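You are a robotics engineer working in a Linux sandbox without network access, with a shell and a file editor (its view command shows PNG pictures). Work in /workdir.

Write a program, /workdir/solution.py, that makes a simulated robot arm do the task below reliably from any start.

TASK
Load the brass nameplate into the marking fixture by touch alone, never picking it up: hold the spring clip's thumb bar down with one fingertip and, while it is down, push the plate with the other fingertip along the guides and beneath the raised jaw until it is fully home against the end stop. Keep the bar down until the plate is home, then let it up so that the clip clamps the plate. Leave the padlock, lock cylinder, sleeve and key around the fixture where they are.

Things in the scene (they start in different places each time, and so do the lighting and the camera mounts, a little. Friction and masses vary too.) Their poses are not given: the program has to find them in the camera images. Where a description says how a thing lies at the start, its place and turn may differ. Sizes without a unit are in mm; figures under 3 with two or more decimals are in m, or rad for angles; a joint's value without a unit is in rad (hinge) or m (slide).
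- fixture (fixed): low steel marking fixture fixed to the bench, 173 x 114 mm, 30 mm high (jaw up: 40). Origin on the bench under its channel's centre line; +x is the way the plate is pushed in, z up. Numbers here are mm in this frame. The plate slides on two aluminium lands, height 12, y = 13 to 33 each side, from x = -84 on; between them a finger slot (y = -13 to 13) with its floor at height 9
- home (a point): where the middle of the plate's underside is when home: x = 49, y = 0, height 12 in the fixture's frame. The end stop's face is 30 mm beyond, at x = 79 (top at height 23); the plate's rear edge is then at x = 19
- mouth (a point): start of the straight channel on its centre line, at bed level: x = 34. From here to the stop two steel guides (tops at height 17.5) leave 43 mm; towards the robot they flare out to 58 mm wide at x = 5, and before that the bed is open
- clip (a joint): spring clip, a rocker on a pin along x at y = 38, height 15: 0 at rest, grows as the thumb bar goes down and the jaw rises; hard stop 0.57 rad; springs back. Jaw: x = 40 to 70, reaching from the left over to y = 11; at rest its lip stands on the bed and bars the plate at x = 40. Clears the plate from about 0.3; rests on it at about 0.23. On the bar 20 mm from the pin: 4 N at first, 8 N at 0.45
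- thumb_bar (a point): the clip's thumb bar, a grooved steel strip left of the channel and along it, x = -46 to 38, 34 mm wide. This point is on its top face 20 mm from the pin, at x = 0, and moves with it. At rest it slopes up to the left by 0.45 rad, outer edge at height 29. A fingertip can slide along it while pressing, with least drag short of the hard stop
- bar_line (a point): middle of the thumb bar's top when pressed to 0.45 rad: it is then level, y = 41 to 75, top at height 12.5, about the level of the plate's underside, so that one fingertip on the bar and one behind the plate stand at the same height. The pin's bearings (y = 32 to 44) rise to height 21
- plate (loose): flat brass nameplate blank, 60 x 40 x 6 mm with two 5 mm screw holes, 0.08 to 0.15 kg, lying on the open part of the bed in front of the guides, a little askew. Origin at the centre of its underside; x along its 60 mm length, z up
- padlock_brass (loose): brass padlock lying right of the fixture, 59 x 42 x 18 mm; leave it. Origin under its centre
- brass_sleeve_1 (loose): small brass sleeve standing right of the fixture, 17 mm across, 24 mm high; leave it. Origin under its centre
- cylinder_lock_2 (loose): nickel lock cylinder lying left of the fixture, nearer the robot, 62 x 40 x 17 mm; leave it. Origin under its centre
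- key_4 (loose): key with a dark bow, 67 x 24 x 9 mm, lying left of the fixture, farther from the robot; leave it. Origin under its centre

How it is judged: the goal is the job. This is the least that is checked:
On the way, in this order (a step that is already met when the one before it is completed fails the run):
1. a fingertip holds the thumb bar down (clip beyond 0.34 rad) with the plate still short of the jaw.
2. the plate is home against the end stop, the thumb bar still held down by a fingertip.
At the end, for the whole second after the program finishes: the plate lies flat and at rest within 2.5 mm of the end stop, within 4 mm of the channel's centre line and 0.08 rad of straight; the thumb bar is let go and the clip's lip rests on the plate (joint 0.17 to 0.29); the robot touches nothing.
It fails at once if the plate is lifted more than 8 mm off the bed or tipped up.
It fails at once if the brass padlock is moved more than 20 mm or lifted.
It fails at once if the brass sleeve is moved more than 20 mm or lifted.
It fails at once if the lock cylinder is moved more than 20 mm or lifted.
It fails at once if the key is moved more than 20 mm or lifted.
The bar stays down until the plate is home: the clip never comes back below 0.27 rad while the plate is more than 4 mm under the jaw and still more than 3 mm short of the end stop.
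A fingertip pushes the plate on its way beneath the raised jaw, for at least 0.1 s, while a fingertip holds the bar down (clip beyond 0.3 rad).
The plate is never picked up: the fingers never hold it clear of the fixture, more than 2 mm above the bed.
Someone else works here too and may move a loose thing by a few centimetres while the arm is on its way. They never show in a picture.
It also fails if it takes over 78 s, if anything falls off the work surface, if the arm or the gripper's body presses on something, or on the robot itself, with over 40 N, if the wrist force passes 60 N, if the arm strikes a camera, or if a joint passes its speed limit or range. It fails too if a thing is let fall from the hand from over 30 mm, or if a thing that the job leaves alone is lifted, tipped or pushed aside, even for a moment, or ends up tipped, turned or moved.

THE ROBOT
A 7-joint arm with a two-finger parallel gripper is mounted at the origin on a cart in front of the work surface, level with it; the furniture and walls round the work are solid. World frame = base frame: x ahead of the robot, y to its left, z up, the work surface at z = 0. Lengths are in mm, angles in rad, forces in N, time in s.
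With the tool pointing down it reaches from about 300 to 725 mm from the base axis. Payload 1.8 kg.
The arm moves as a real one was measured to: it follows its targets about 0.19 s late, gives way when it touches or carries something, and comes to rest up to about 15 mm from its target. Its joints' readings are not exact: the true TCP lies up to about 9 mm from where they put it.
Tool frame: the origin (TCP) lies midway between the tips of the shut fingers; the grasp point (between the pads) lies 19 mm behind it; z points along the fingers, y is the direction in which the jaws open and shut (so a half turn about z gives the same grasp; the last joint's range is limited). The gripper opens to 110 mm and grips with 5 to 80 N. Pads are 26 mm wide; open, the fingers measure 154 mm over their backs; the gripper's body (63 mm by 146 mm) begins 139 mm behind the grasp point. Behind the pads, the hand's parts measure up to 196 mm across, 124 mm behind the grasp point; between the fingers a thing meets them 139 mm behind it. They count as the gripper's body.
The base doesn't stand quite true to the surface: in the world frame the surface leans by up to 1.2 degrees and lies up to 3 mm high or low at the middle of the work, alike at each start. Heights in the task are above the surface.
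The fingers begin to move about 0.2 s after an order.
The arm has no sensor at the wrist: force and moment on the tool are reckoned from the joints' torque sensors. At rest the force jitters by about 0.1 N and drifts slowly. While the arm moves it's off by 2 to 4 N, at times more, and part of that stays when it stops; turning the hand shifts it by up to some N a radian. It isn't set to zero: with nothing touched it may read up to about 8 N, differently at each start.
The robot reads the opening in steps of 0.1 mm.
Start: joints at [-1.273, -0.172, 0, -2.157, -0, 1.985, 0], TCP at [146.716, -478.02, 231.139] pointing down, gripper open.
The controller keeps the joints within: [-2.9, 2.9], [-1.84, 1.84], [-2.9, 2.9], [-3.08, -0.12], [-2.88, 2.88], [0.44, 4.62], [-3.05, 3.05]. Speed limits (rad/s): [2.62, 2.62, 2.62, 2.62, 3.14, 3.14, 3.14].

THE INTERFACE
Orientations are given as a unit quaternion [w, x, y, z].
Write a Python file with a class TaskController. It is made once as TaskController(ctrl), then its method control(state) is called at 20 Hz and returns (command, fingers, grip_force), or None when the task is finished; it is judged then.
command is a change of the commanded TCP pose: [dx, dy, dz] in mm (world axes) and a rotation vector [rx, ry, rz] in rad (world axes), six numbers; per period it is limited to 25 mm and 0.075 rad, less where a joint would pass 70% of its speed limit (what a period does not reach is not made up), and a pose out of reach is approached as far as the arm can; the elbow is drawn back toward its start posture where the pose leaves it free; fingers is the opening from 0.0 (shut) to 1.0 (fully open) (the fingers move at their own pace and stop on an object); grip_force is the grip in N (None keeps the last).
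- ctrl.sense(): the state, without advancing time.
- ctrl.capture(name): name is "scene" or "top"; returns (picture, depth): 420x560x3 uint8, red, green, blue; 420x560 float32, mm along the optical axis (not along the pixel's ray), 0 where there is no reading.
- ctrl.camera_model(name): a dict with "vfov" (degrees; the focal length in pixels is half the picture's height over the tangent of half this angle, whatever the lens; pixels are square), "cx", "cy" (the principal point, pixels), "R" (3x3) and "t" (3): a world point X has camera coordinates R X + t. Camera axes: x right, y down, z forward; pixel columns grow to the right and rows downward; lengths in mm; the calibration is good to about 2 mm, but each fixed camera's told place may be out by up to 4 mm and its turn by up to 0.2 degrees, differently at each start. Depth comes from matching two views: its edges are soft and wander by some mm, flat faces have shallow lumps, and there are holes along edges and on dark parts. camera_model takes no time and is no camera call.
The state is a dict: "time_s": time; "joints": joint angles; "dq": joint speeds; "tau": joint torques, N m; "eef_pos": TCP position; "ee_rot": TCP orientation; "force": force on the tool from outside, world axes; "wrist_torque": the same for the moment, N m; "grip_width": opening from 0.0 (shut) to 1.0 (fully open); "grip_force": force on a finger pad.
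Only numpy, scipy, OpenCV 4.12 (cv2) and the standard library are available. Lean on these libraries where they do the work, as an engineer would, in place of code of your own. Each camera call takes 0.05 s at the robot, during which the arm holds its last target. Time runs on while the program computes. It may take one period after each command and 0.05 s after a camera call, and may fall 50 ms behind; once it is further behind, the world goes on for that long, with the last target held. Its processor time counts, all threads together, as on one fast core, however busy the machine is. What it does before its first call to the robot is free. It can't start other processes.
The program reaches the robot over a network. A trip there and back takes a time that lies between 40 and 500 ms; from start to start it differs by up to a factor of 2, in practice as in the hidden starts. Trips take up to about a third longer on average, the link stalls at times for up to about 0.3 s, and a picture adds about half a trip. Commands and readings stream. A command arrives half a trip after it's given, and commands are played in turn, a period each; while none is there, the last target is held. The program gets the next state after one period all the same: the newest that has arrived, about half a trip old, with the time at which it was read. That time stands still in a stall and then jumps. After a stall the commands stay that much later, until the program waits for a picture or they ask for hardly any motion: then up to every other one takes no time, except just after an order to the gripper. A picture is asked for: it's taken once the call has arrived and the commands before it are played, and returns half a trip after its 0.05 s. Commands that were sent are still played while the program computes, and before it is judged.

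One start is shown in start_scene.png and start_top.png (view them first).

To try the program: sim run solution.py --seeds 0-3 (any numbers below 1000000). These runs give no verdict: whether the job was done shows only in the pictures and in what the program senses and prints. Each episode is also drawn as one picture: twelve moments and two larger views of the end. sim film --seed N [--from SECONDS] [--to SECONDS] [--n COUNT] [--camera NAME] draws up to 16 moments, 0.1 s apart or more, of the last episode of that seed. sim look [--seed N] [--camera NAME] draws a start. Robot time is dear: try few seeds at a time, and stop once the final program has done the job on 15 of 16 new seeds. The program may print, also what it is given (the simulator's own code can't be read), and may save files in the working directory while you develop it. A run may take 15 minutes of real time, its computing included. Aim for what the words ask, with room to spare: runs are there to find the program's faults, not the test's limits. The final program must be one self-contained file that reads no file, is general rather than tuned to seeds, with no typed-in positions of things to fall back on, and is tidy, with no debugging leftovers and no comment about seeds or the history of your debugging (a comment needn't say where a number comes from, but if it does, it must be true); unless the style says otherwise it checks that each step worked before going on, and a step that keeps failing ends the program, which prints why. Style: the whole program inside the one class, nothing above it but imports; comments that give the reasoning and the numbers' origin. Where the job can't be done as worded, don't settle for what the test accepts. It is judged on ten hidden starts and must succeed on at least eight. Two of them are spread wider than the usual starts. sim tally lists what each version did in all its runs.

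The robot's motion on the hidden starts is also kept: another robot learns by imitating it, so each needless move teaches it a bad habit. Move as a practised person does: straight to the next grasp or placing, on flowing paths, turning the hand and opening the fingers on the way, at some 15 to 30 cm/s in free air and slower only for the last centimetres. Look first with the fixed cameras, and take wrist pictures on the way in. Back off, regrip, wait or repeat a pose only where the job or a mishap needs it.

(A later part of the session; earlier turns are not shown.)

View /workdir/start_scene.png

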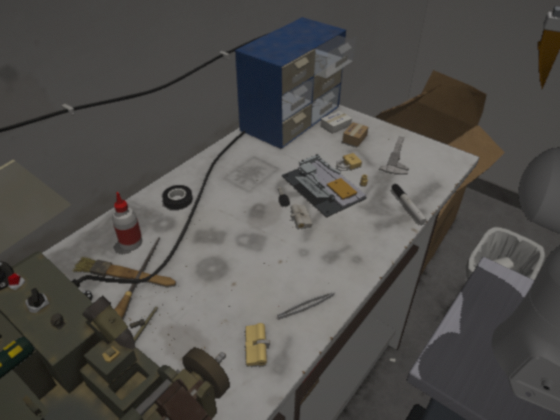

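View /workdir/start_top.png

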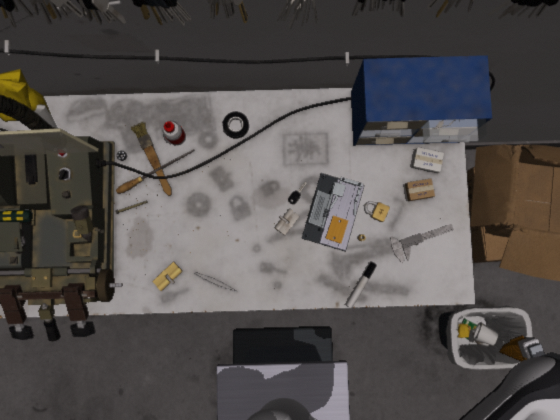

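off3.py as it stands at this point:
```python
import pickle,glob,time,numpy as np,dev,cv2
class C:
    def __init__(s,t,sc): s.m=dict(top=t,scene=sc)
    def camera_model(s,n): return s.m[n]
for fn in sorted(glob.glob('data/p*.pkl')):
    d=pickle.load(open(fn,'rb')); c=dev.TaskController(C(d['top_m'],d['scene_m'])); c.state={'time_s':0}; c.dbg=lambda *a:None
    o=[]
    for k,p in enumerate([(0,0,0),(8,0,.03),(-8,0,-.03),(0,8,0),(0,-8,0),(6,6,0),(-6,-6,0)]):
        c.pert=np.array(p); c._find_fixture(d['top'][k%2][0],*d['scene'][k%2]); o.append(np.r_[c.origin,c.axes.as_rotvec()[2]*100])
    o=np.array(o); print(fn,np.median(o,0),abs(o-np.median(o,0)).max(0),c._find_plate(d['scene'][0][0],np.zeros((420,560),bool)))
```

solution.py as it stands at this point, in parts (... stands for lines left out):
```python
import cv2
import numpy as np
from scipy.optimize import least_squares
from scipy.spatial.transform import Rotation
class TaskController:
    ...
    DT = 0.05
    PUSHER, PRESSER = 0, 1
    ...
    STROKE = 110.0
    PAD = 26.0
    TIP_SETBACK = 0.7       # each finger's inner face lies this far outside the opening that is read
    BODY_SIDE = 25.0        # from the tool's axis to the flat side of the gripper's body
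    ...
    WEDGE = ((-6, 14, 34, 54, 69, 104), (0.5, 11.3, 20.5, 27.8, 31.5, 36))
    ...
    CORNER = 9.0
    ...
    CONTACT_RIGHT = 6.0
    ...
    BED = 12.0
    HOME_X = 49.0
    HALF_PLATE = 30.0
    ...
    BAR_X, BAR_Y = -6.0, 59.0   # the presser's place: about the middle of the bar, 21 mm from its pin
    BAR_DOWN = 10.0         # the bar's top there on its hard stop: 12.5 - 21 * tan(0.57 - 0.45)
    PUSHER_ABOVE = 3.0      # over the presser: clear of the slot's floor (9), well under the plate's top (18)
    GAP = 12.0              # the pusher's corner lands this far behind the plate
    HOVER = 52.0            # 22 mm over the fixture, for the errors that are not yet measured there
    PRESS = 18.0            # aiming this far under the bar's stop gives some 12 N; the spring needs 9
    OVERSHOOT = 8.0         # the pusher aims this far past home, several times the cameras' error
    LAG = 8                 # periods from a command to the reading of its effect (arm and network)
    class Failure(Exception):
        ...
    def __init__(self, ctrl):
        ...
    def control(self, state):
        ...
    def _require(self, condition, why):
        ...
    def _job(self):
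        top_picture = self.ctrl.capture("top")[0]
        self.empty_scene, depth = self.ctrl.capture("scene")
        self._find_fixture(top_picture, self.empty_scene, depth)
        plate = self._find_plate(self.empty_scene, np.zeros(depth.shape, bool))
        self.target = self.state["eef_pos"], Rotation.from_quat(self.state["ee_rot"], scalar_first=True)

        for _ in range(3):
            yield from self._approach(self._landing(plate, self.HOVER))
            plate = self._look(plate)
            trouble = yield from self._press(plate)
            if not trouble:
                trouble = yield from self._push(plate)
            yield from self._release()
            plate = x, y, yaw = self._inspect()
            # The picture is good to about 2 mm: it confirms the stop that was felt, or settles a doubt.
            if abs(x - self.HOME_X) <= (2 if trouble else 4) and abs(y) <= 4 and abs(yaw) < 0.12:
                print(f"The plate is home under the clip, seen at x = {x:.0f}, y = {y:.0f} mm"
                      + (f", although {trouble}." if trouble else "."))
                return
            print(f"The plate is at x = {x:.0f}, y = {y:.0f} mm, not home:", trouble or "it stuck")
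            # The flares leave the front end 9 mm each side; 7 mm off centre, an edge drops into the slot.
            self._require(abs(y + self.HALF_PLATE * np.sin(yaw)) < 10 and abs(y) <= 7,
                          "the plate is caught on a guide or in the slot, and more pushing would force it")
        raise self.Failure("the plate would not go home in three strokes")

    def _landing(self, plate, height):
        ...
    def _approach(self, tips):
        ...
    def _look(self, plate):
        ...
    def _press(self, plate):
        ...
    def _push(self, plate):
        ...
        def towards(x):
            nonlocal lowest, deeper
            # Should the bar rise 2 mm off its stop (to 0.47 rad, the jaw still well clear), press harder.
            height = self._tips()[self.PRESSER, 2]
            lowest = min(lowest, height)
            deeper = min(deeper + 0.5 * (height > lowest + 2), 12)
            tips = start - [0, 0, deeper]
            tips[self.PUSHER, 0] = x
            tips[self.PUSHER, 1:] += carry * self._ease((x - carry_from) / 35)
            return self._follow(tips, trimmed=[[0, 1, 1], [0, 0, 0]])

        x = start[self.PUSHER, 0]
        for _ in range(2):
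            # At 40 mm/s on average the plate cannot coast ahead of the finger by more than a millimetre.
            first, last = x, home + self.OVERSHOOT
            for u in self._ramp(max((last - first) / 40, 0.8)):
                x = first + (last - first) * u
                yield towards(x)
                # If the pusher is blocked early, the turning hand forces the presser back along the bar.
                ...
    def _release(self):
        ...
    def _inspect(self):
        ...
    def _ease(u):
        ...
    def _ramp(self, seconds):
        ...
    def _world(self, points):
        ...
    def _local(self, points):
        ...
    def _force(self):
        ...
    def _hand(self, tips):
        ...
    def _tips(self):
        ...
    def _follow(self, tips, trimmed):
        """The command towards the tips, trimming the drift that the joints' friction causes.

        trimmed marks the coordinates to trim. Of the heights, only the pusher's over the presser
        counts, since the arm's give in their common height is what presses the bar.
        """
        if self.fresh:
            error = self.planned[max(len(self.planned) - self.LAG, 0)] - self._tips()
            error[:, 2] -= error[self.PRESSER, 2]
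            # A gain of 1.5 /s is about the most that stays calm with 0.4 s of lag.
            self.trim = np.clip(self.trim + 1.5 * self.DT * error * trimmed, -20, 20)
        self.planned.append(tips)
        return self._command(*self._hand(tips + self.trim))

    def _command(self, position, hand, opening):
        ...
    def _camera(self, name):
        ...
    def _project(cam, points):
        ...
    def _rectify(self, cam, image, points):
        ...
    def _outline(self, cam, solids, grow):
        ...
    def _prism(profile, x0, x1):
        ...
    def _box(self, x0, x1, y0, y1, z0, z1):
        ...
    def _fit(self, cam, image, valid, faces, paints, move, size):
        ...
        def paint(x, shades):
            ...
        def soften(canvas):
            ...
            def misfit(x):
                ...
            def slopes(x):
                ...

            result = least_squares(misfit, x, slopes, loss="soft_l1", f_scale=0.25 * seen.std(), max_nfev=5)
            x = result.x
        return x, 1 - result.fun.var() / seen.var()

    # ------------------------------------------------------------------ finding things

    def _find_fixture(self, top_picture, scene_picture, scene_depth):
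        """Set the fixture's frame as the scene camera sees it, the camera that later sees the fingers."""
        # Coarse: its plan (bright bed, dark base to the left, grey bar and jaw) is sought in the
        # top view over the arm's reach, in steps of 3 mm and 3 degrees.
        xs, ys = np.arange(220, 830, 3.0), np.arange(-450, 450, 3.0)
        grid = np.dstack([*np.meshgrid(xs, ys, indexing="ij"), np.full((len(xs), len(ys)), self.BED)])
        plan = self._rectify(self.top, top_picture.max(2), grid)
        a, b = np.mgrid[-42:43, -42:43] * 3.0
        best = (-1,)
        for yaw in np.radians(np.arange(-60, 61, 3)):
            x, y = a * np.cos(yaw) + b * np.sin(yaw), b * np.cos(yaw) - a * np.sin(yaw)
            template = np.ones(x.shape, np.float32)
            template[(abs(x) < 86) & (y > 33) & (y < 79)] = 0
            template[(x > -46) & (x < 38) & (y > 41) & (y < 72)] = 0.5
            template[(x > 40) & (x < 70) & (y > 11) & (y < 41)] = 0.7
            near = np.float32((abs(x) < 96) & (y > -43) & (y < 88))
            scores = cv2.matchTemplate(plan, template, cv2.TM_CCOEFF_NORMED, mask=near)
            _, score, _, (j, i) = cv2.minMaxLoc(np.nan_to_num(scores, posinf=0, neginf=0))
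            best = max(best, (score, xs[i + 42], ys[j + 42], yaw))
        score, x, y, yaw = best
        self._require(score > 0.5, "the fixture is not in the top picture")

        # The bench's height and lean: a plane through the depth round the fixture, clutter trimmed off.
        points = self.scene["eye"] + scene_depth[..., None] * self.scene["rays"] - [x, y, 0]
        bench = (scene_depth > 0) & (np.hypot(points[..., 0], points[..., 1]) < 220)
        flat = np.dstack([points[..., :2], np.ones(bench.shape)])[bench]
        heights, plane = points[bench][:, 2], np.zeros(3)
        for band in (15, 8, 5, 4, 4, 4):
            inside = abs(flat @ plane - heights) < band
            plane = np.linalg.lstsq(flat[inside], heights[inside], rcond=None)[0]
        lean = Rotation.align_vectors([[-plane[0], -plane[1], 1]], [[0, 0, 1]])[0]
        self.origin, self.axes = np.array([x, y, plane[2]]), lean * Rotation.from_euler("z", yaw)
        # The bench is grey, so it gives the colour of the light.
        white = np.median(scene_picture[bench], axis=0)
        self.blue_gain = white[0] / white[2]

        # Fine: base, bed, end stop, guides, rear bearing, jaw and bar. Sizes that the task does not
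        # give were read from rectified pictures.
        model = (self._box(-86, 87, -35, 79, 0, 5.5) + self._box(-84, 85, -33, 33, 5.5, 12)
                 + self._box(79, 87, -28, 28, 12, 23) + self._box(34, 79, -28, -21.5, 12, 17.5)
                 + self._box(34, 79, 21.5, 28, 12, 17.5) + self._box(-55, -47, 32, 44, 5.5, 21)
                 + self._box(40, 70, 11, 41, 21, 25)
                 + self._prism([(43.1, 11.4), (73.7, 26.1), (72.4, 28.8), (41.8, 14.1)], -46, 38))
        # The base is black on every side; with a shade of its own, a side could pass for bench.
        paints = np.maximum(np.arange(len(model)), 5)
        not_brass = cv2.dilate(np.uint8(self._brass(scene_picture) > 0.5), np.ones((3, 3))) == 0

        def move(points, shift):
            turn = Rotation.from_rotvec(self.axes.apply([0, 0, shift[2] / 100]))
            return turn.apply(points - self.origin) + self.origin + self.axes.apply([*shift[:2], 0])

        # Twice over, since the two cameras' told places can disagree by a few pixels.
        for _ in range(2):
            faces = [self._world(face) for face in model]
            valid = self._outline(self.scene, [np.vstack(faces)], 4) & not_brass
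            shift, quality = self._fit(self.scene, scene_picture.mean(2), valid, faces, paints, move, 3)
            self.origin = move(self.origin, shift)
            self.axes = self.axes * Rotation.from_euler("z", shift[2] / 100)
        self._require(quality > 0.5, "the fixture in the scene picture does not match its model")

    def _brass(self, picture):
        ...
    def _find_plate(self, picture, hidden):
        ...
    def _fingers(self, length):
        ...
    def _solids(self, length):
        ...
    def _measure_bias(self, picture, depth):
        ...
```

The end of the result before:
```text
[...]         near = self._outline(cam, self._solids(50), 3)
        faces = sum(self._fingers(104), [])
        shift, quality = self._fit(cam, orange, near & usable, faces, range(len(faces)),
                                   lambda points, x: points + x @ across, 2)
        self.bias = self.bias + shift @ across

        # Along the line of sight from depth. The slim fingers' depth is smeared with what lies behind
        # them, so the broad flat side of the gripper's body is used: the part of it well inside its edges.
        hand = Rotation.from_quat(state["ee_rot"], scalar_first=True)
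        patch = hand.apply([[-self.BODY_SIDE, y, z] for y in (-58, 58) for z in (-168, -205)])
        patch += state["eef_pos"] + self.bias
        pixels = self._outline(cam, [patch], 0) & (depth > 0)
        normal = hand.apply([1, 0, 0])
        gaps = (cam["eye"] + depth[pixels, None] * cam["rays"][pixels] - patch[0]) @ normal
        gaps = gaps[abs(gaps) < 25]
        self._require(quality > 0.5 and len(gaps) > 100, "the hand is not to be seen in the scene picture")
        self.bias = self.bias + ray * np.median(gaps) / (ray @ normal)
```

```bash
cd /workdir; sed -i 's|# A gain of 1.5 /s is about the most that stays calm with 0.4 s of lag.|# With 0.4 s of lag, a gain of 1.5 /s leaves some 55 degrees of phase margin.|; s|# At 40 mm/s on average the plate cannot coast ahead of the finger by more than a millimetre.|# 40 mm/s on average: slow enough that the plate does not coast ahead of the finger.|' solution.py; sim run solution.py --seeds 100-107
```

```text
seed 100: ran (12.39 s, 0.38 s of it while the program computed)
  peaks (forces smoothed over 0.04 s; joint_speed as a share of its limit): {'wrist_N': 14.61, 'joint_speed': 0.27}
  printed:
    The plate is home under the clip, seen at x = 50, y = 0 mm.
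seed 101: ran (12.12 s, 0.36 s of it while the program computed)
  peaks (forces smoothed over 0.04 s; joint_speed as a share of its limit): {'wrist_N': 19.38, 'joint_speed': 0.26}
  printed:
    The plate is home under the clip, seen at x = 50, y = -1 mm.
seed 102: ran (12.42 s, 0.23 s of it while the program computed)
  peaks (forces smoothed over 0.04 s; joint_speed as a share of its limit): {'wrist_N': 18.89, 'joint_speed': 0.25}
  printed:
    The plate is home under the clip, seen at x = 50, y = -1 mm.
seed 103: ran (11.92 s, 0.38 s of it while the program computed)
  peaks (forces smoothed over 0.04 s; joint_speed as a share of its limit): {'wrist_N': 19.36, 'joint_speed': 0.25}
  printed:
    The plate is home under the clip, seen at x = 49, y = 0 mm.
seed 104: ran (12.22 s, 0.17 s of it while the program computed)
  peaks (forces smoothed over 0.04 s; joint_speed as a share of its limit): {'wrist_N': 19.69, 'joint_speed': 0.23}
  printed:
    The plate is home under the clip, seen at x = 50, y = 0 mm.
seed 105: ran (12.27 s, 0.26 s of it while the program computed)
  peaks (forces smoothed over 0.04 s; joint_speed as a share of its limit): {'wrist_N': 15.84, 'joint_speed': 0.26}
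  printed:
    The plate is home under the clip, seen at x = 50, y = 0 mm.
seed 106: ran (2.07 s, 0.12 s of it while the program computed)
  peaks (forces smoothed over 0.04 s; joint_speed as a share of its limit): {'wrist_N': 0.06, 'joint_speed': 0.0}
  printed:
    Stopped: the fixture in the scene picture does not match its model
seed 107: ran (12.42 s, 0.27 s of it while the program computed)
  peaks (forces smoothed over 0.04 s; joint_speed as a share of its limit): {'wrist_N': 18.06, 'joint_speed': 0.27}
  printed:
    The plate is home under the clip, seen at x = 49, y = 1 mm.
seed 100 drawn, picture: /workdir/pics/film_38_100.png
seed 101 drawn, picture: /workdir/pics/film_38_101.png
seed 102 drawn, picture: /workdir/pics/film_38_102.png
seed 103 drawn, picture: /workdir/pics/film_38_103.png
seed 104 drawn, picture: /workdir/pics/film_38_104.png
seed 105 drawn, picture: /workdir/pics/film_38_105.png
seed 107 drawn, picture: /workdir/pics/film_38_107.png
8 run
```

```bash
cd /workdir; mkdir -p more; cat > probe3.py <<'E'
import numpy as np, pickle
class TaskController:
    def __init__(s, ctrl): s.c=ctrl
    def control(s, st):
        d={}
        for n in ('top','scene'):
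            d[n]=[s.c.capture(n)]; d[n+'_m']=s.c.camera_model(n)
        fn='more/p%d.pkl'%(int(abs(d['top_m']['t']).sum()*1000)%100000)
        pickle.dump(d,open(fn,'wb')); print(fn)
E
sim run probe3.py --seeds 106 | grep more/ ; sim run probe3.py --seeds 20-49 | grep -c more/
cat > off4.py <<'E'
import pickle,glob,os,numpy as np,solution,cv2
np.set_printoptions(precision=2,suppress=True,linewidth=200)
class C:
    def __init__(s,t,sc): s.m=dict(top=t,scene=sc)
    def camera_model(s,n): return s.m[n]
class T(solution.TaskController):
    def _fit(s,*a): r=super()._fit(*a); s.q.append(np.r_[r[0],r[1]]); return r
    def _require(s,c,w):
        if not c: print('FAIL',w)
out=[]
for fn in sorted(glob.glob('more/p*.pkl'),key=os.path.getmtime):
    d=pickle.load(open(fn,'rb')); c=T(C(d['top_m'],d['scene_m'])); c.q=[]
    c._find_fixture(d['top'][0][0],*d['scene'][0]); im=d['scene'][0][0]; p=c._find_plate(im,np.zeros((420,560),bool))
    print(fn,c.origin.round(),c.axes.as_rotvec()[2].round(2),c.q[0],c.q[-1],p)
    u,v=c._project(c.scene,c._world([0,20,10])).astype(int)-[55,40]; o=cv2.resize(im[v:v+80,u:u+110,::-1],None,fx=3,fy=3,interpolation=cv2.INTER_CUBIC)
    px=lambda p:(((c._project(c.scene,p)-[u,v])+.5)*3-.5).round().astype(np.int32)
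    for q in ([[-86,-35,0],[-86,79,0],[87,79,0]],[[-84,-33,12],[-84,33,12],[85,33,12]]): cv2.polylines(o,[px(c._world(q))],False,(0,0,255))
    out.append(o)
while len(out)%6: out.append(o*0)
cv2.imwrite('a.png',np.vstack([np.hstack(out[i:i+6]) for i in range(0,len(out),6)]))
E
python3 off4.py
```

View /workdir/a.png

```text
    more/p66984.pkl
30
FAIL the fixture in the scene picture does not match its model
FAIL the plate is not to be seen on the fixture
more/p66984.pkl [ 463. -295.    0.] -0.61 [-4.51 12.69 -2.98  0.41] [-0.61  0.19 -0.73  0.37] [64.   33.   -0.21]
more/p4949.pkl [610. -24.   1.] -0.29 [ 1.47 -3.06  2.27  0.87] [0.   0.   0.   0.87] [-36.     2.    -0.07]
more/p70301.pkl [ 512. -135.   -1.] 0.01 [0.69 0.43 1.15 0.78] [0.   0.   0.   0.78] [-41.   -5.    0.1]
more/p89730.pkl [574.  41.  -2.] -0.26 [-3.5   0.72 -0.2   0.75] [0.   0.   0.   0.75] [-38.   3.   0.]
more/p87163.pkl [ 536. -115.   -5.] 0.1 [-2.26  1.97 -0.32  0.88] [0.   0.   0.   0.88] [-40.     4.     0.07]
more/p73322.pkl [ 547. -119.   -5.] -0.1 [-2.78 -2.26  0.84  0.87] [0.   0.   0.   0.87] [-43.    -3.     0.03]
more/p53972.pkl [512.   6.  -3.] 0.01 [ 3.75 -3.28  0.84  0.9 ] [0.   0.   0.   0.89] [-38.     0.    -0.07]
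more/p57257.pkl [ 474. -138.   -9.] 0.15 [ 1.67 -3.62 -0.81  0.88] [ 0.02 -0.15  0.04  0.88] [-35.     0.    -0.03]
more/p92576.pkl [494. -96.  -5.] -0.13 [0.69 2.69 3.05 0.88] [-0.    0.    0.    0.89] [-34.     2.    -0.07]
more/p67563.pkl [537. -50.   0.] -0.16 [ 5.44 -4.12  0.35  0.87] [ 0.12 -0.11 -0.36  0.86] [-44.    -4.    -0.03]
more/p46195.pkl [ 513. -137.   -1.] 0.06 [5.16 3.95 0.37 0.82] [0.04 0.15 0.07 0.83] [-36.   2.   0.]
more/p34142.pkl [544. -41.  -6.] -0.33 [-2.62 -2.8  -1.1   0.86] [0.   0.   0.   0.85] [-44.    -2.     0.03]
more/p62713.pkl [ 586. -111.   -2.] -0.02 [-3.32 -3.02 -1.92  0.88] [ 0.01 -0.16  0.    0.87] [-36.    -5.    -0.03]
more/p62768.pkl [471. -94.  -2.] -0.13 [ 0.63 -9.07  3.3   0.89] [ 0.2  -0.54 -0.21  0.89] [-37.   3.   0.]
more/p94789.pkl [ 455. -121.    0.] -0.18 [-4.6  -1.9  -2.11  0.82] [-0.02 -0.03 -0.01  0.82] [-38.    -3.     0.03]
more/p51239.pkl [533.  -6.  -4.] 0.11 [6.8  2.05 0.2  0.86] [0.02 0.02 0.03 0.87] [-39.   2.   0.]
more/p58367.pkl [564. -10.   1.] 0.31 [-3.26 -6.62  0.03  0.88] [ 0.07 -0.09 -0.31  0.87] [-44.    -4.     0.07]
more/p72455.pkl [ 503. -154.    1.] 0.15 [-5.43  0.07 -1.12  0.89] [-0.08  0.09 -0.03  0.88] [-42.     0.    -0.03]
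more/p66140.pkl [ 489. -115.   -4.] -0.07 [ 2.34  2.09 -2.23  0.89] [0.   0.   0.   0.89] [-37.     0.     0.07]
more/p53238.pkl [540. -85.  -0.] 0.1 [-5.04 -6.38 -0.92  0.88] [-0.1  -0.36  0.23  0.89] [-34.  -4.   0.]
more/p70061.pkl [600. -67.  -1.] -0.14 [ 2.32 -0.43  1.27  0.86] [ 0.01 -0.    0.    0.86] [-38.     1.    -0.07]
more/p57134.pkl [570. -56.   1.] 0.23 [ 1.72 -2.62  2.17  0.86] [ 0.01 -0.04 -0.    0.86] [-35.  -1.   0.]
more/p28093.pkl [514. -86.  -2.] -0.31 [6.06 9.73 0.59 0.9 ] [0.   0.   0.   0.91] [-36.     3.    -0.03]
more/p74396.pkl [ 450. -106.   -2.] 0.24 [-1.17 -0.71 -2.63  0.87] [-0.   -0.    0.    0.87] [-38.    -3.    -0.03]
more/p76521.pkl [590. -28.   3.] 0.14 [-1.8   2.21 -1.93  0.84] [-0.01  0.    0.    0.84] [-43.     4.     0.03]
more/p74826.pkl [473. -56.   1.] 0.32 [-1.01  1.77  0.71  0.87] [-0.    0.   -0.    0.87] [-43.   2.   0.]
more/p62588.pkl [ 505. -152.   -5.] 0.22 [-2.02  4.29  1.34  0.85] [0.   0.   0.   0.85] [-38.   3.   0.]
more/p40220.pkl [ 553. -122.   -7.] 0.08 [-2.7   0.9  -2.61  0.87] [0.   0.   0.   0.87] [-34.    -5.     0.07]
more/p62109.pkl [594. -10.  -2.] -0.28 [ 0.47 -4.24 -1.41  0.87] [0.   0.   0.   0.86] [-32.    -2.     0.07]
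more/p91843.pkl [ 519. -109.   -2.] 0.13 [-1.31 -1.16 -2.4   0.89] [ 0.   -0.01 -0.    0.89] [-37.     1.     0.03]
more/p52393.pkl [531.  40.  -2.] 0.1 [-0.8   3.77 -0.81  0.87] [-0.15  0.18 -0.11  0.87] [-37.   -4.    0.1]
```

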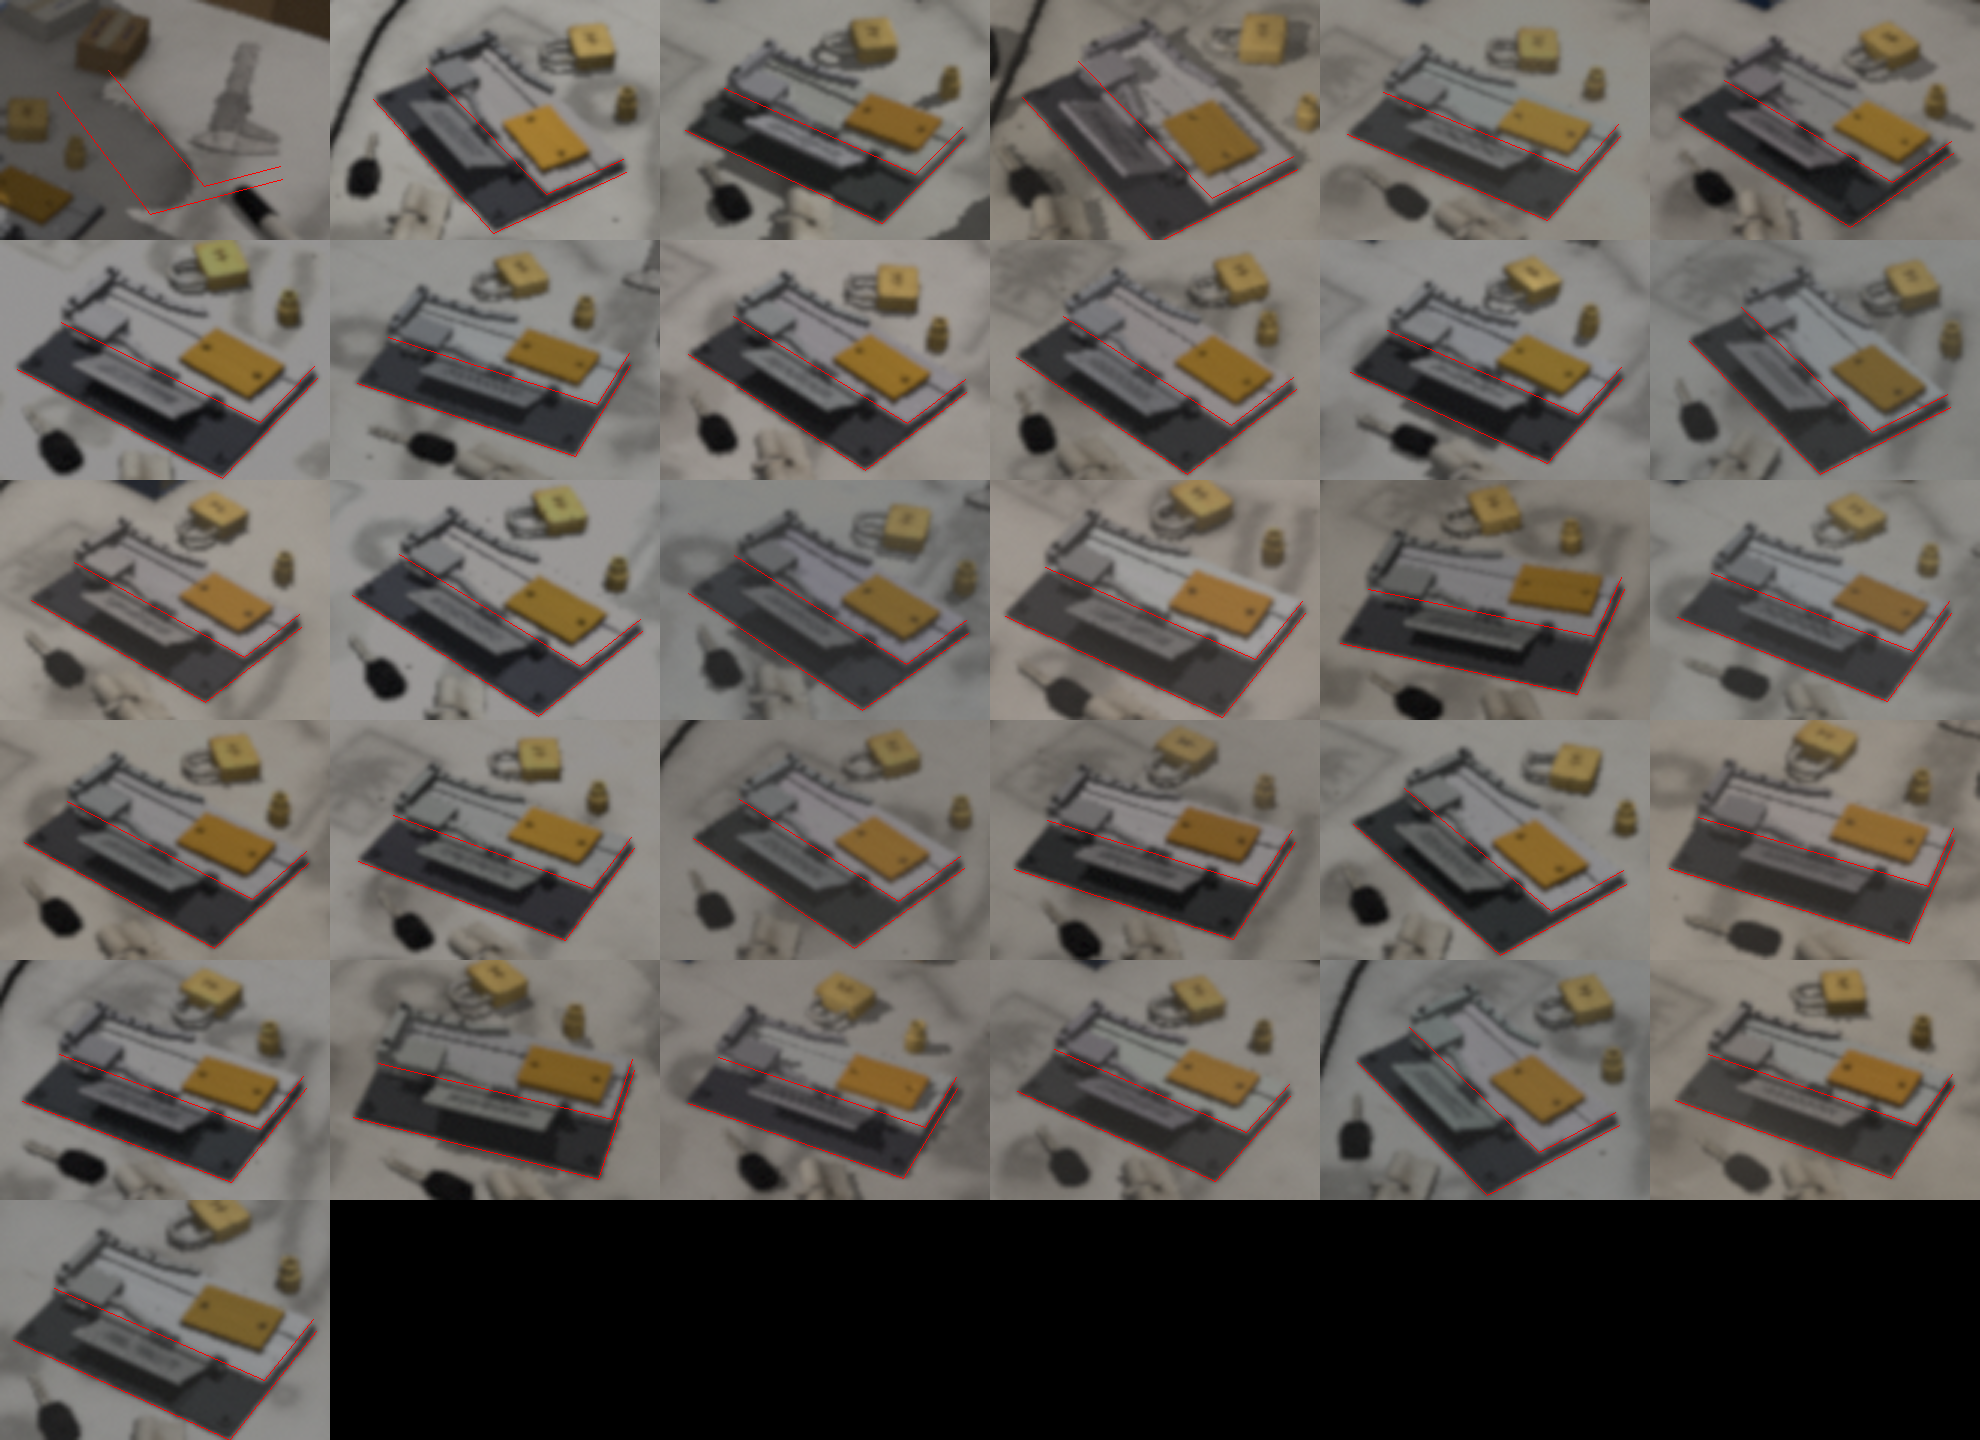

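```bash
cd /workdir; python3 -c "
import pickle,cv2,numpy as np
d=pickle.load(open('more/p66984.pkl','rb'))
cv2.imwrite('a.png',np.hstack([cv2.resize(d[n][0][0][100:330,200:480,::-1],None,fx=3.3,fy=3.3,interpolation=cv2.INTER_CUBIC) for n in('top','scene')]))"
```

View /workdir/a.png

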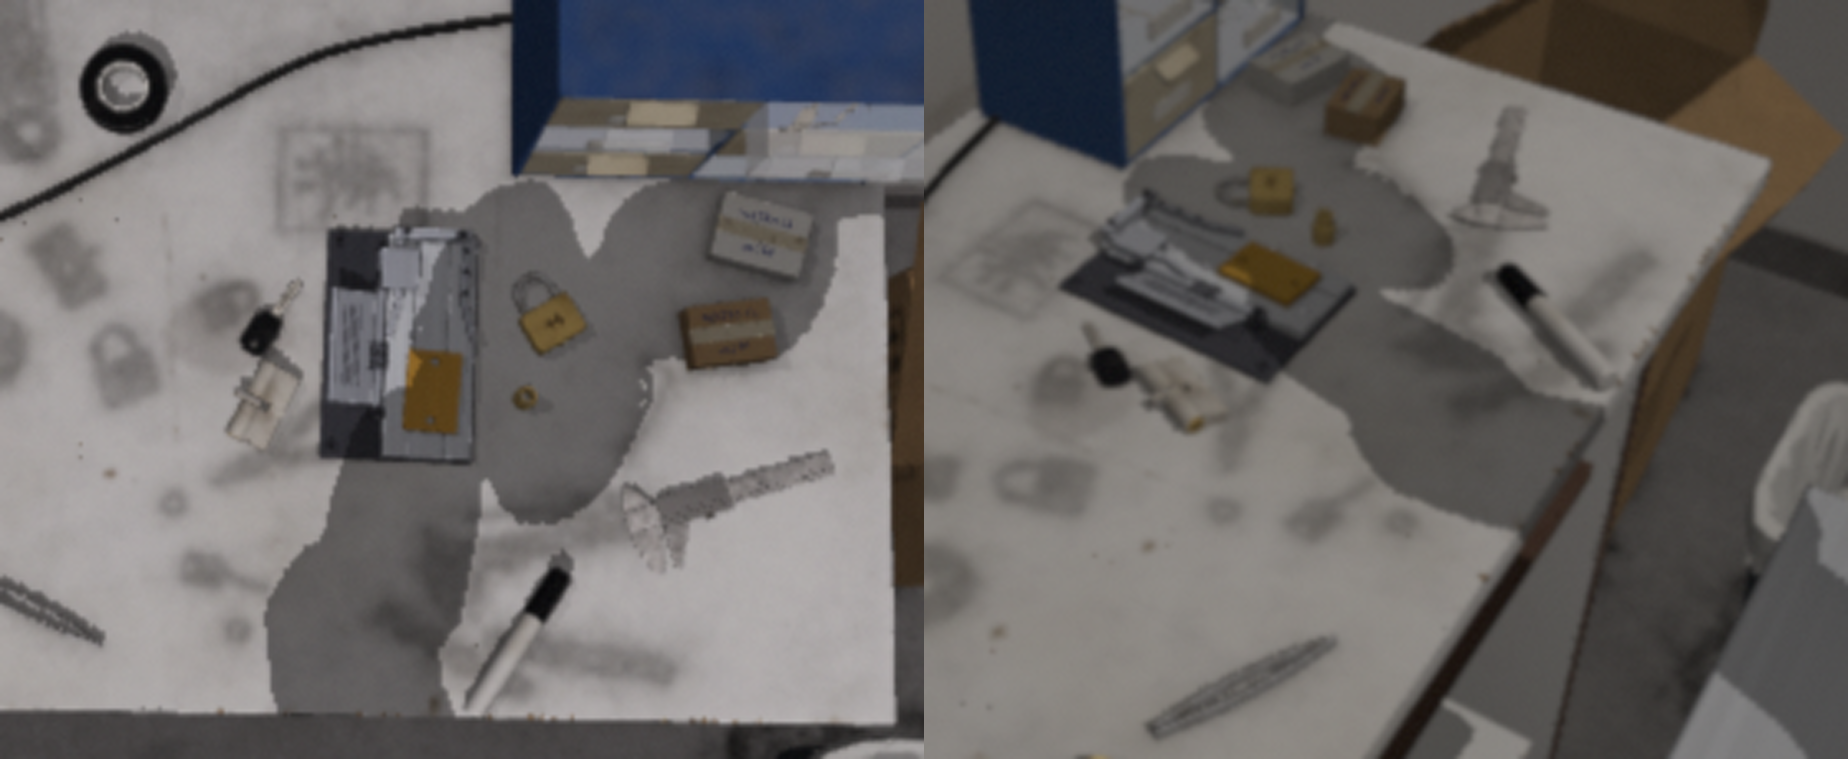

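```bash
cd /workdir; cp solution.py v1.py; python3 - <<'E'
s=open('solution.py').read()
def between(a,b,new):
    global s
    i=s.index(a); j=s.index(b,i); s=s[:i]+new+s[j:]
def rep(a,b):
    global s
    assert a in s,a
    s=s.replace(a,b)
rep('''top_picture = self.ctrl.capture("top")[0]''','''x, y, yaw = self._spot_fixture(*self.ctrl.capture("top"))''')
rep('''        x, y, yaw = self._spot_fixture(*self.ctrl.capture("top"))
''','''        top_view = self.ctrl.capture("top")
''')
rep("self._find_fixture(top_picture, self.empty_scene, depth)","self._fit_fixture(*self._spot_fixture(*top_view), self.empty_scene, depth)")
between("    def _find_fixture","        # The bench's height and lean",'''    def _spot_fixture(self, picture, depth):
        """The fixture's rough (x, y, yaw): its plan is sought in the top view, in steps of 3 mm and 3 degrees."""
        xs, ys = np.arange(220, 830, 3.0), np.arange(-450, 450, 3.0)    # the arm's reach, with a margin
        grid = np.dstack([*np.meshgrid(xs, ys, indexing="ij"), np.full((len(xs), len(ys)), self.BED)])
        # Brightness alone can be fooled by the robot's shadow, so height is matched too. The two are
        # scaled to about the same spread: 20 mm counts like the step from black base to bright bed.
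        heights = np.where(depth > 0, self.top["eye"][2] + depth * self.top["rays"][..., 2], 0)
        heights = np.clip(cv2.medianBlur(np.float32(heights), 3), -15, 45)
        plan = self._rectify(self.top, np.dstack([np.log(picture.max(2) + 10.0), heights / 20]), grid)
        # (x from, x to, y from, y to, log brightness, height): base, bed, plate's area, end stop, bar, jaw.
        parts = ((-86, 87, -35, 79, -1, 5.5), (-84, 85, -33, 33, 0, 12), (-65, -15, -18, 18, 0, 18),
                 (79, 87, -28, 28, -0.2, 23), (-46, 38, 41, 72, -0.4, 22), (40, 70, 11, 41, -0.2, 25))
        a, b = np.mgrid[-42:43, -42:43] * 3.0
        best = (-1,)
        for yaw in np.radians(np.arange(-60, 61, 3)):
            x, y = a * np.cos(yaw) + b * np.sin(yaw), b * np.cos(yaw) - a * np.sin(yaw)
            template = np.zeros((*x.shape, 2), np.float32)
            for x0, x1, y0, y1, brightness, height in parts:
                template[(x > x0) & (x < x1) & (y > y0) & (y < y1)] = brightness, height / 20
            near = np.float32((abs(x) < 96) & (y > -43) & (y < 88))
            scores = cv2.matchTemplate(plan, template, cv2.TM_CCOEFF_NORMED, mask=near)
            _, score, _, (j, i) = cv2.minMaxLoc(np.nan_to_num(scores, posinf=0, neginf=0))
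            best = max(best, (score, xs[i + 42], ys[j + 42], yaw))
        self._require(best[0] > 0.45, "the fixture is not in the top picture")
        return best[1:]

    def _fit_fixture(self, x, y, yaw, scene_picture, scene_depth):
        """Set the fixture's frame as the scene camera sees it, the camera that later sees the fingers."""
''')
rep("# Fine: base, bed","# The model: base, bed")
open('solution.py','w').write(s)
E
cat > off5.py <<'E'
import pickle,glob,os,sys,time,numpy as np,cv2,importlib
from multiprocessing import Pool
cv2.setNumThreads(1)
solution=importlib.import_module(sys.argv[1])
np.set_printoptions(precision=2,suppress=True,linewidth=200)
class C:
    def __init__(s,t,sc): s.m=dict(top=t,scene=sc)
    def camera_model(s,n): return s.m[n]
class T(solution.TaskController):
    def _fit(s,*a): r=super()._fit(*a); s.q=r[1]; return r
    def _require(s,c,w):
        if w.startswith('the fixture is not'): s.sc=sys._getframe(1).f_locals['best'][0]
def shadow(im,c,rng):
    n=cv2.GaussianBlur(rng.normal(size=(420,560)),(0,0),16); m=cv2.GaussianBlur((n>np.median(n[c[1]-30:c[1]+30,c[0]-40:c[0]+40])).astype(float),(0,0),.8)
    return (im*(1-.45*m[...,None])).astype(np.uint8)
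def job(fn):
    rng=np.random.default_rng(int(fn[6:-4])); d=pickle.load(open(fn,'rb')); c=T(C(d['top_m'],d['scene_m']))
    t=time.process_time(); g=c._spot_fixture(*d['top'][0]); c._fit_fixture(*g,*d['scene'][0]); t=time.process_time()-t; o,A=c.origin,c.axes; sc,q=c.sc,c.q
    pl=c._find_plate(d['scene'][0][0],np.zeros((420,560),bool))
    E=[];S=[];Q=[];G=[]
    for k in range(5):
        if k<2: g2=c._spot_fixture(shadow(d['top'][0][0],c._project(c.top,o).astype(int),rng),d['top'][0][1]); S.append(c.sc); G.append(np.hypot(g2[0]-g[0],g2[1]-g[1]))
        c._fit_fixture(*g2,shadow(d['scene'][0][0],c._project(c.scene,o).astype(int),rng),d['scene'][0][1]); Q.append(c.q)
        E.append(np.r_[A.apply(c.origin-o,inverse=True)[:2],(A.inv()*c.axes).as_rotvec()[2]*100])
    return fn,o,pl,sc,q,min(S),max(G),min(Q),np.array(E),t
R=Pool(4).map(job,sorted(glob.glob('more/p*.pkl'),key=os.path.getmtime)+sorted(glob.glob('data/p*.pkl')))
for r in R: print(r[0],r[1].round(1),r[2],np.array(r[3:8]),abs(r[8]).max(0),round(r[9],1))
E=np.vstack([r[8] for r in R]); print('rms',np.sqrt((E**2).mean(0)),'p95',np.percentile(abs(E),95,axis=0),'max',abs(E).max(0))
E
OMP_NUM_THREADS=1 OPENBLAS_NUM_THREADS=1 python3 off5.py solution
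```

```text
more/p66984.pkl [ 552.6 -133.6   -0. ] [-32.    -2.    -0.07] [0.72 0.73 0.76 0.   0.49] [2.06 1.6  2.31] 1.5
more/p4949.pkl [610.8 -24.9   1.4] [-37.     3.    -0.07] [0.79 0.87 0.62 3.   0.62] [1.1  2.08 2.28] 1.3
more/p70301.pkl [ 511.7 -134.6   -0.9] [-41.   -5.    0.1] [0.76 0.78 0.64 0.   0.51] [2.57 1.82 1.91] 1.2
more/p89730.pkl [573.8  40.6  -2.1] [-38.   3.   0.] [0.78 0.75 0.73 0.   0.42] [1.72 0.98 3.48] 1.4
more/p87163.pkl [ 535.5 -115.3   -4.9] [-40.     4.     0.07] [0.82 0.88 0.72 0.   0.42] [3.03 1.83 2.48] 1.3
more/p73322.pkl [ 547.  -119.    -5.3] [-43.    -3.     0.03] [0.78 0.87 0.63 0.   0.54] [2.41 1.74 3.59] 1.2
more/p53972.pkl [511.7   5.7  -3.4] [-38.     0.    -0.07] [0.79 0.89 0.58 3.   0.57] [0.92 4.37 2.55] 1.6
more/p57257.pkl [ 474.3 -138.4   -8.6] [-35.     0.    -0.03] [0.81 0.88 0.67 0.   0.52] [2.61 2.36 1.15] 1.3
more/p92576.pkl [494.2 -96.4  -4.7] [-34.     2.    -0.07] [0.82 0.89 0.74 3.   0.64] [1.89 2.8  2.87] 1.2
more/p67563.pkl [536.8 -50.    0. ] [-44.    -4.    -0.03] [0.84 0.86 0.72 0.   0.48] [3.18 1.62 2.78] 1.4
more/p46195.pkl [ 513.  -136.6   -1.2] [-36.   2.   0.] [0.79 0.83 0.71 0.   0.53] [2.36 2.47 2.11] 1.3
more/p34142.pkl [543.6 -40.9  -6.4] [-44.    -2.     0.03] [0.81 0.85 0.68 0.   0.5 ] [1.61 2.58 2.38] 1.2
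more/p62713.pkl [ 585.7 -111.2   -2.1] [-36.    -5.    -0.03] [0.79 0.87 0.68 0.   0.42] [2.78 2.34 2.92] 1.2
more/p62768.pkl [471.3 -93.6  -2. ] [-37.   3.   0.] [0.81 0.89 0.62 0.   0.61] [1.21 4.05 3.84] 1.5
more/p94789.pkl [ 455.1 -121.2    0.2] [-38.    -3.     0.03] [0.79 0.82 0.63 0.   0.43] [4.75 2.45 3.33] 1.4
more/p51239.pkl [532.6  -6.2  -4.1] [-39.   2.   0.] [0.83 0.87 0.71 0.   0.42] [4.95 2.03 2.93] 1.2
more/p58367.pkl [564.  -10.4   0.6] [-44.    -4.     0.07] [0.83 0.87 0.67 0.   0.61] [2.86 1.61 2.28] 1.5
more/p72455.pkl [ 502.5 -153.7    0.9] [-42.     0.    -0.03] [0.84 0.88 0.73 0.   0.41] [3.6  1.52 5.  ] 1.4
more/p66140.pkl [ 489.4 -115.    -3.9] [-37.     0.     0.07] [0.83 0.89 0.68 0.   0.55] [2.31 1.52 1.95] 1.2
more/p53238.pkl [539.6 -85.2  -0.1] [-34.  -4.   0.] [0.84 0.89 0.69 0.   0.56] [2.55 1.76 2.93] 1.5
more/p70061.pkl [600.2 -66.8  -0.6] [-38.     1.    -0.07] [0.81 0.86 0.66 0.   0.51] [3.98 2.31 1.62] 1.4
more/p57134.pkl [570.2 -56.2   1.2] [-35.  -1.   0.] [0.79 0.86 0.64 0.   0.51] [1.76 0.94 3.32] 1.3
more/p28093.pkl [513.8 -85.6  -2.2] [-36.     3.    -0.03] [0.83 0.91 0.77 3.   0.56] [2.76 1.46 3.3 ] 1.5
more/p74396.pkl [ 449.9 -106.    -2. ] [-38.    -3.    -0.03] [0.83 0.87 0.73 3.   0.45] [2.76 3.04 2.6 ] 1.3
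more/p76521.pkl [589.9 -28.1   3.1] [-43.     4.     0.03] [0.8  0.84 0.65 3.   0.46] [1.22 1.67 4.09] 1.5
more/p74826.pkl [473.5 -55.6   1.3] [-43.   2.   0.] [0.81 0.87 0.68 3.   0.57] [1.61 1.07 1.41] 1.5
more/p62588.pkl [ 505.1 -152.2   -4.5] [-38.   3.   0.] [0.8  0.85 0.72 0.   0.54] [3.78 2.22 4.08] 1.4
more/p40220.pkl [ 553.2 -122.4   -6.7] [-34.    -5.     0.07] [0.83 0.87 0.71 3.   0.53] [2.72 1.8  2.2 ] 1.5
more/p62109.pkl [594.4 -10.2  -1.7] [-32.    -2.     0.07] [0.83 0.86 0.72 0.   0.48] [1.98 3.13 1.97] 1.5
more/p91843.pkl [ 518.8 -109.4   -2.1] [-37.     1.     0.03] [0.83 0.89 0.69 0.   0.48] [1.23 2.61 3.76] 1.5
more/p52393.pkl [530.6  39.8  -1.6] [-37.   -4.    0.1] [0.81 0.87 0.73 0.   0.53] [3.01 1.3  2.55] 1.5
data/p42132.pkl [506.1 -66.6  -1.7] [-45.    -1.    -0.07] [0.83 0.88 0.74 3.   0.49] [1.93 0.83 1.25] 1.5
data/p59000.pkl [570.8 -79.4  -3.9] [-35.   3.   0.] [0.81 0.87 0.69 3.   0.46] [3.71 1.59 7.83] 1.6
data/p62181.pkl [555.8  37.8   0.3] [-37.    -1.    -0.07] [0.81 0.9  0.66 3.   0.47] [2.14 1.78 4.1 ] 1.5
data/p64234.pkl [511.3 -66.7  -5.7] [-38.    2.   -0.1] [0.78 0.89 0.62 3.   0.52] [3.06 1.55 2.09] 1.6
data/p64375.pkl [552.4 -24.1   0.4] [-44.    -1.    -0.07] [0.81 0.87 0.69 3.   0.53] [1.79 0.52 2.32] 1.6
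data/p90342.pkl [545.7 -34.3  -6.5] [-41.    -2.    -0.03] [0.82 0.87 0.69 3.   0.49] [4.38 6.8  3.74] 1.6
rms [1.7  1.33 1.86] p95 [3.16 2.46 3.57] max [4.95 6.8  7.83]
```

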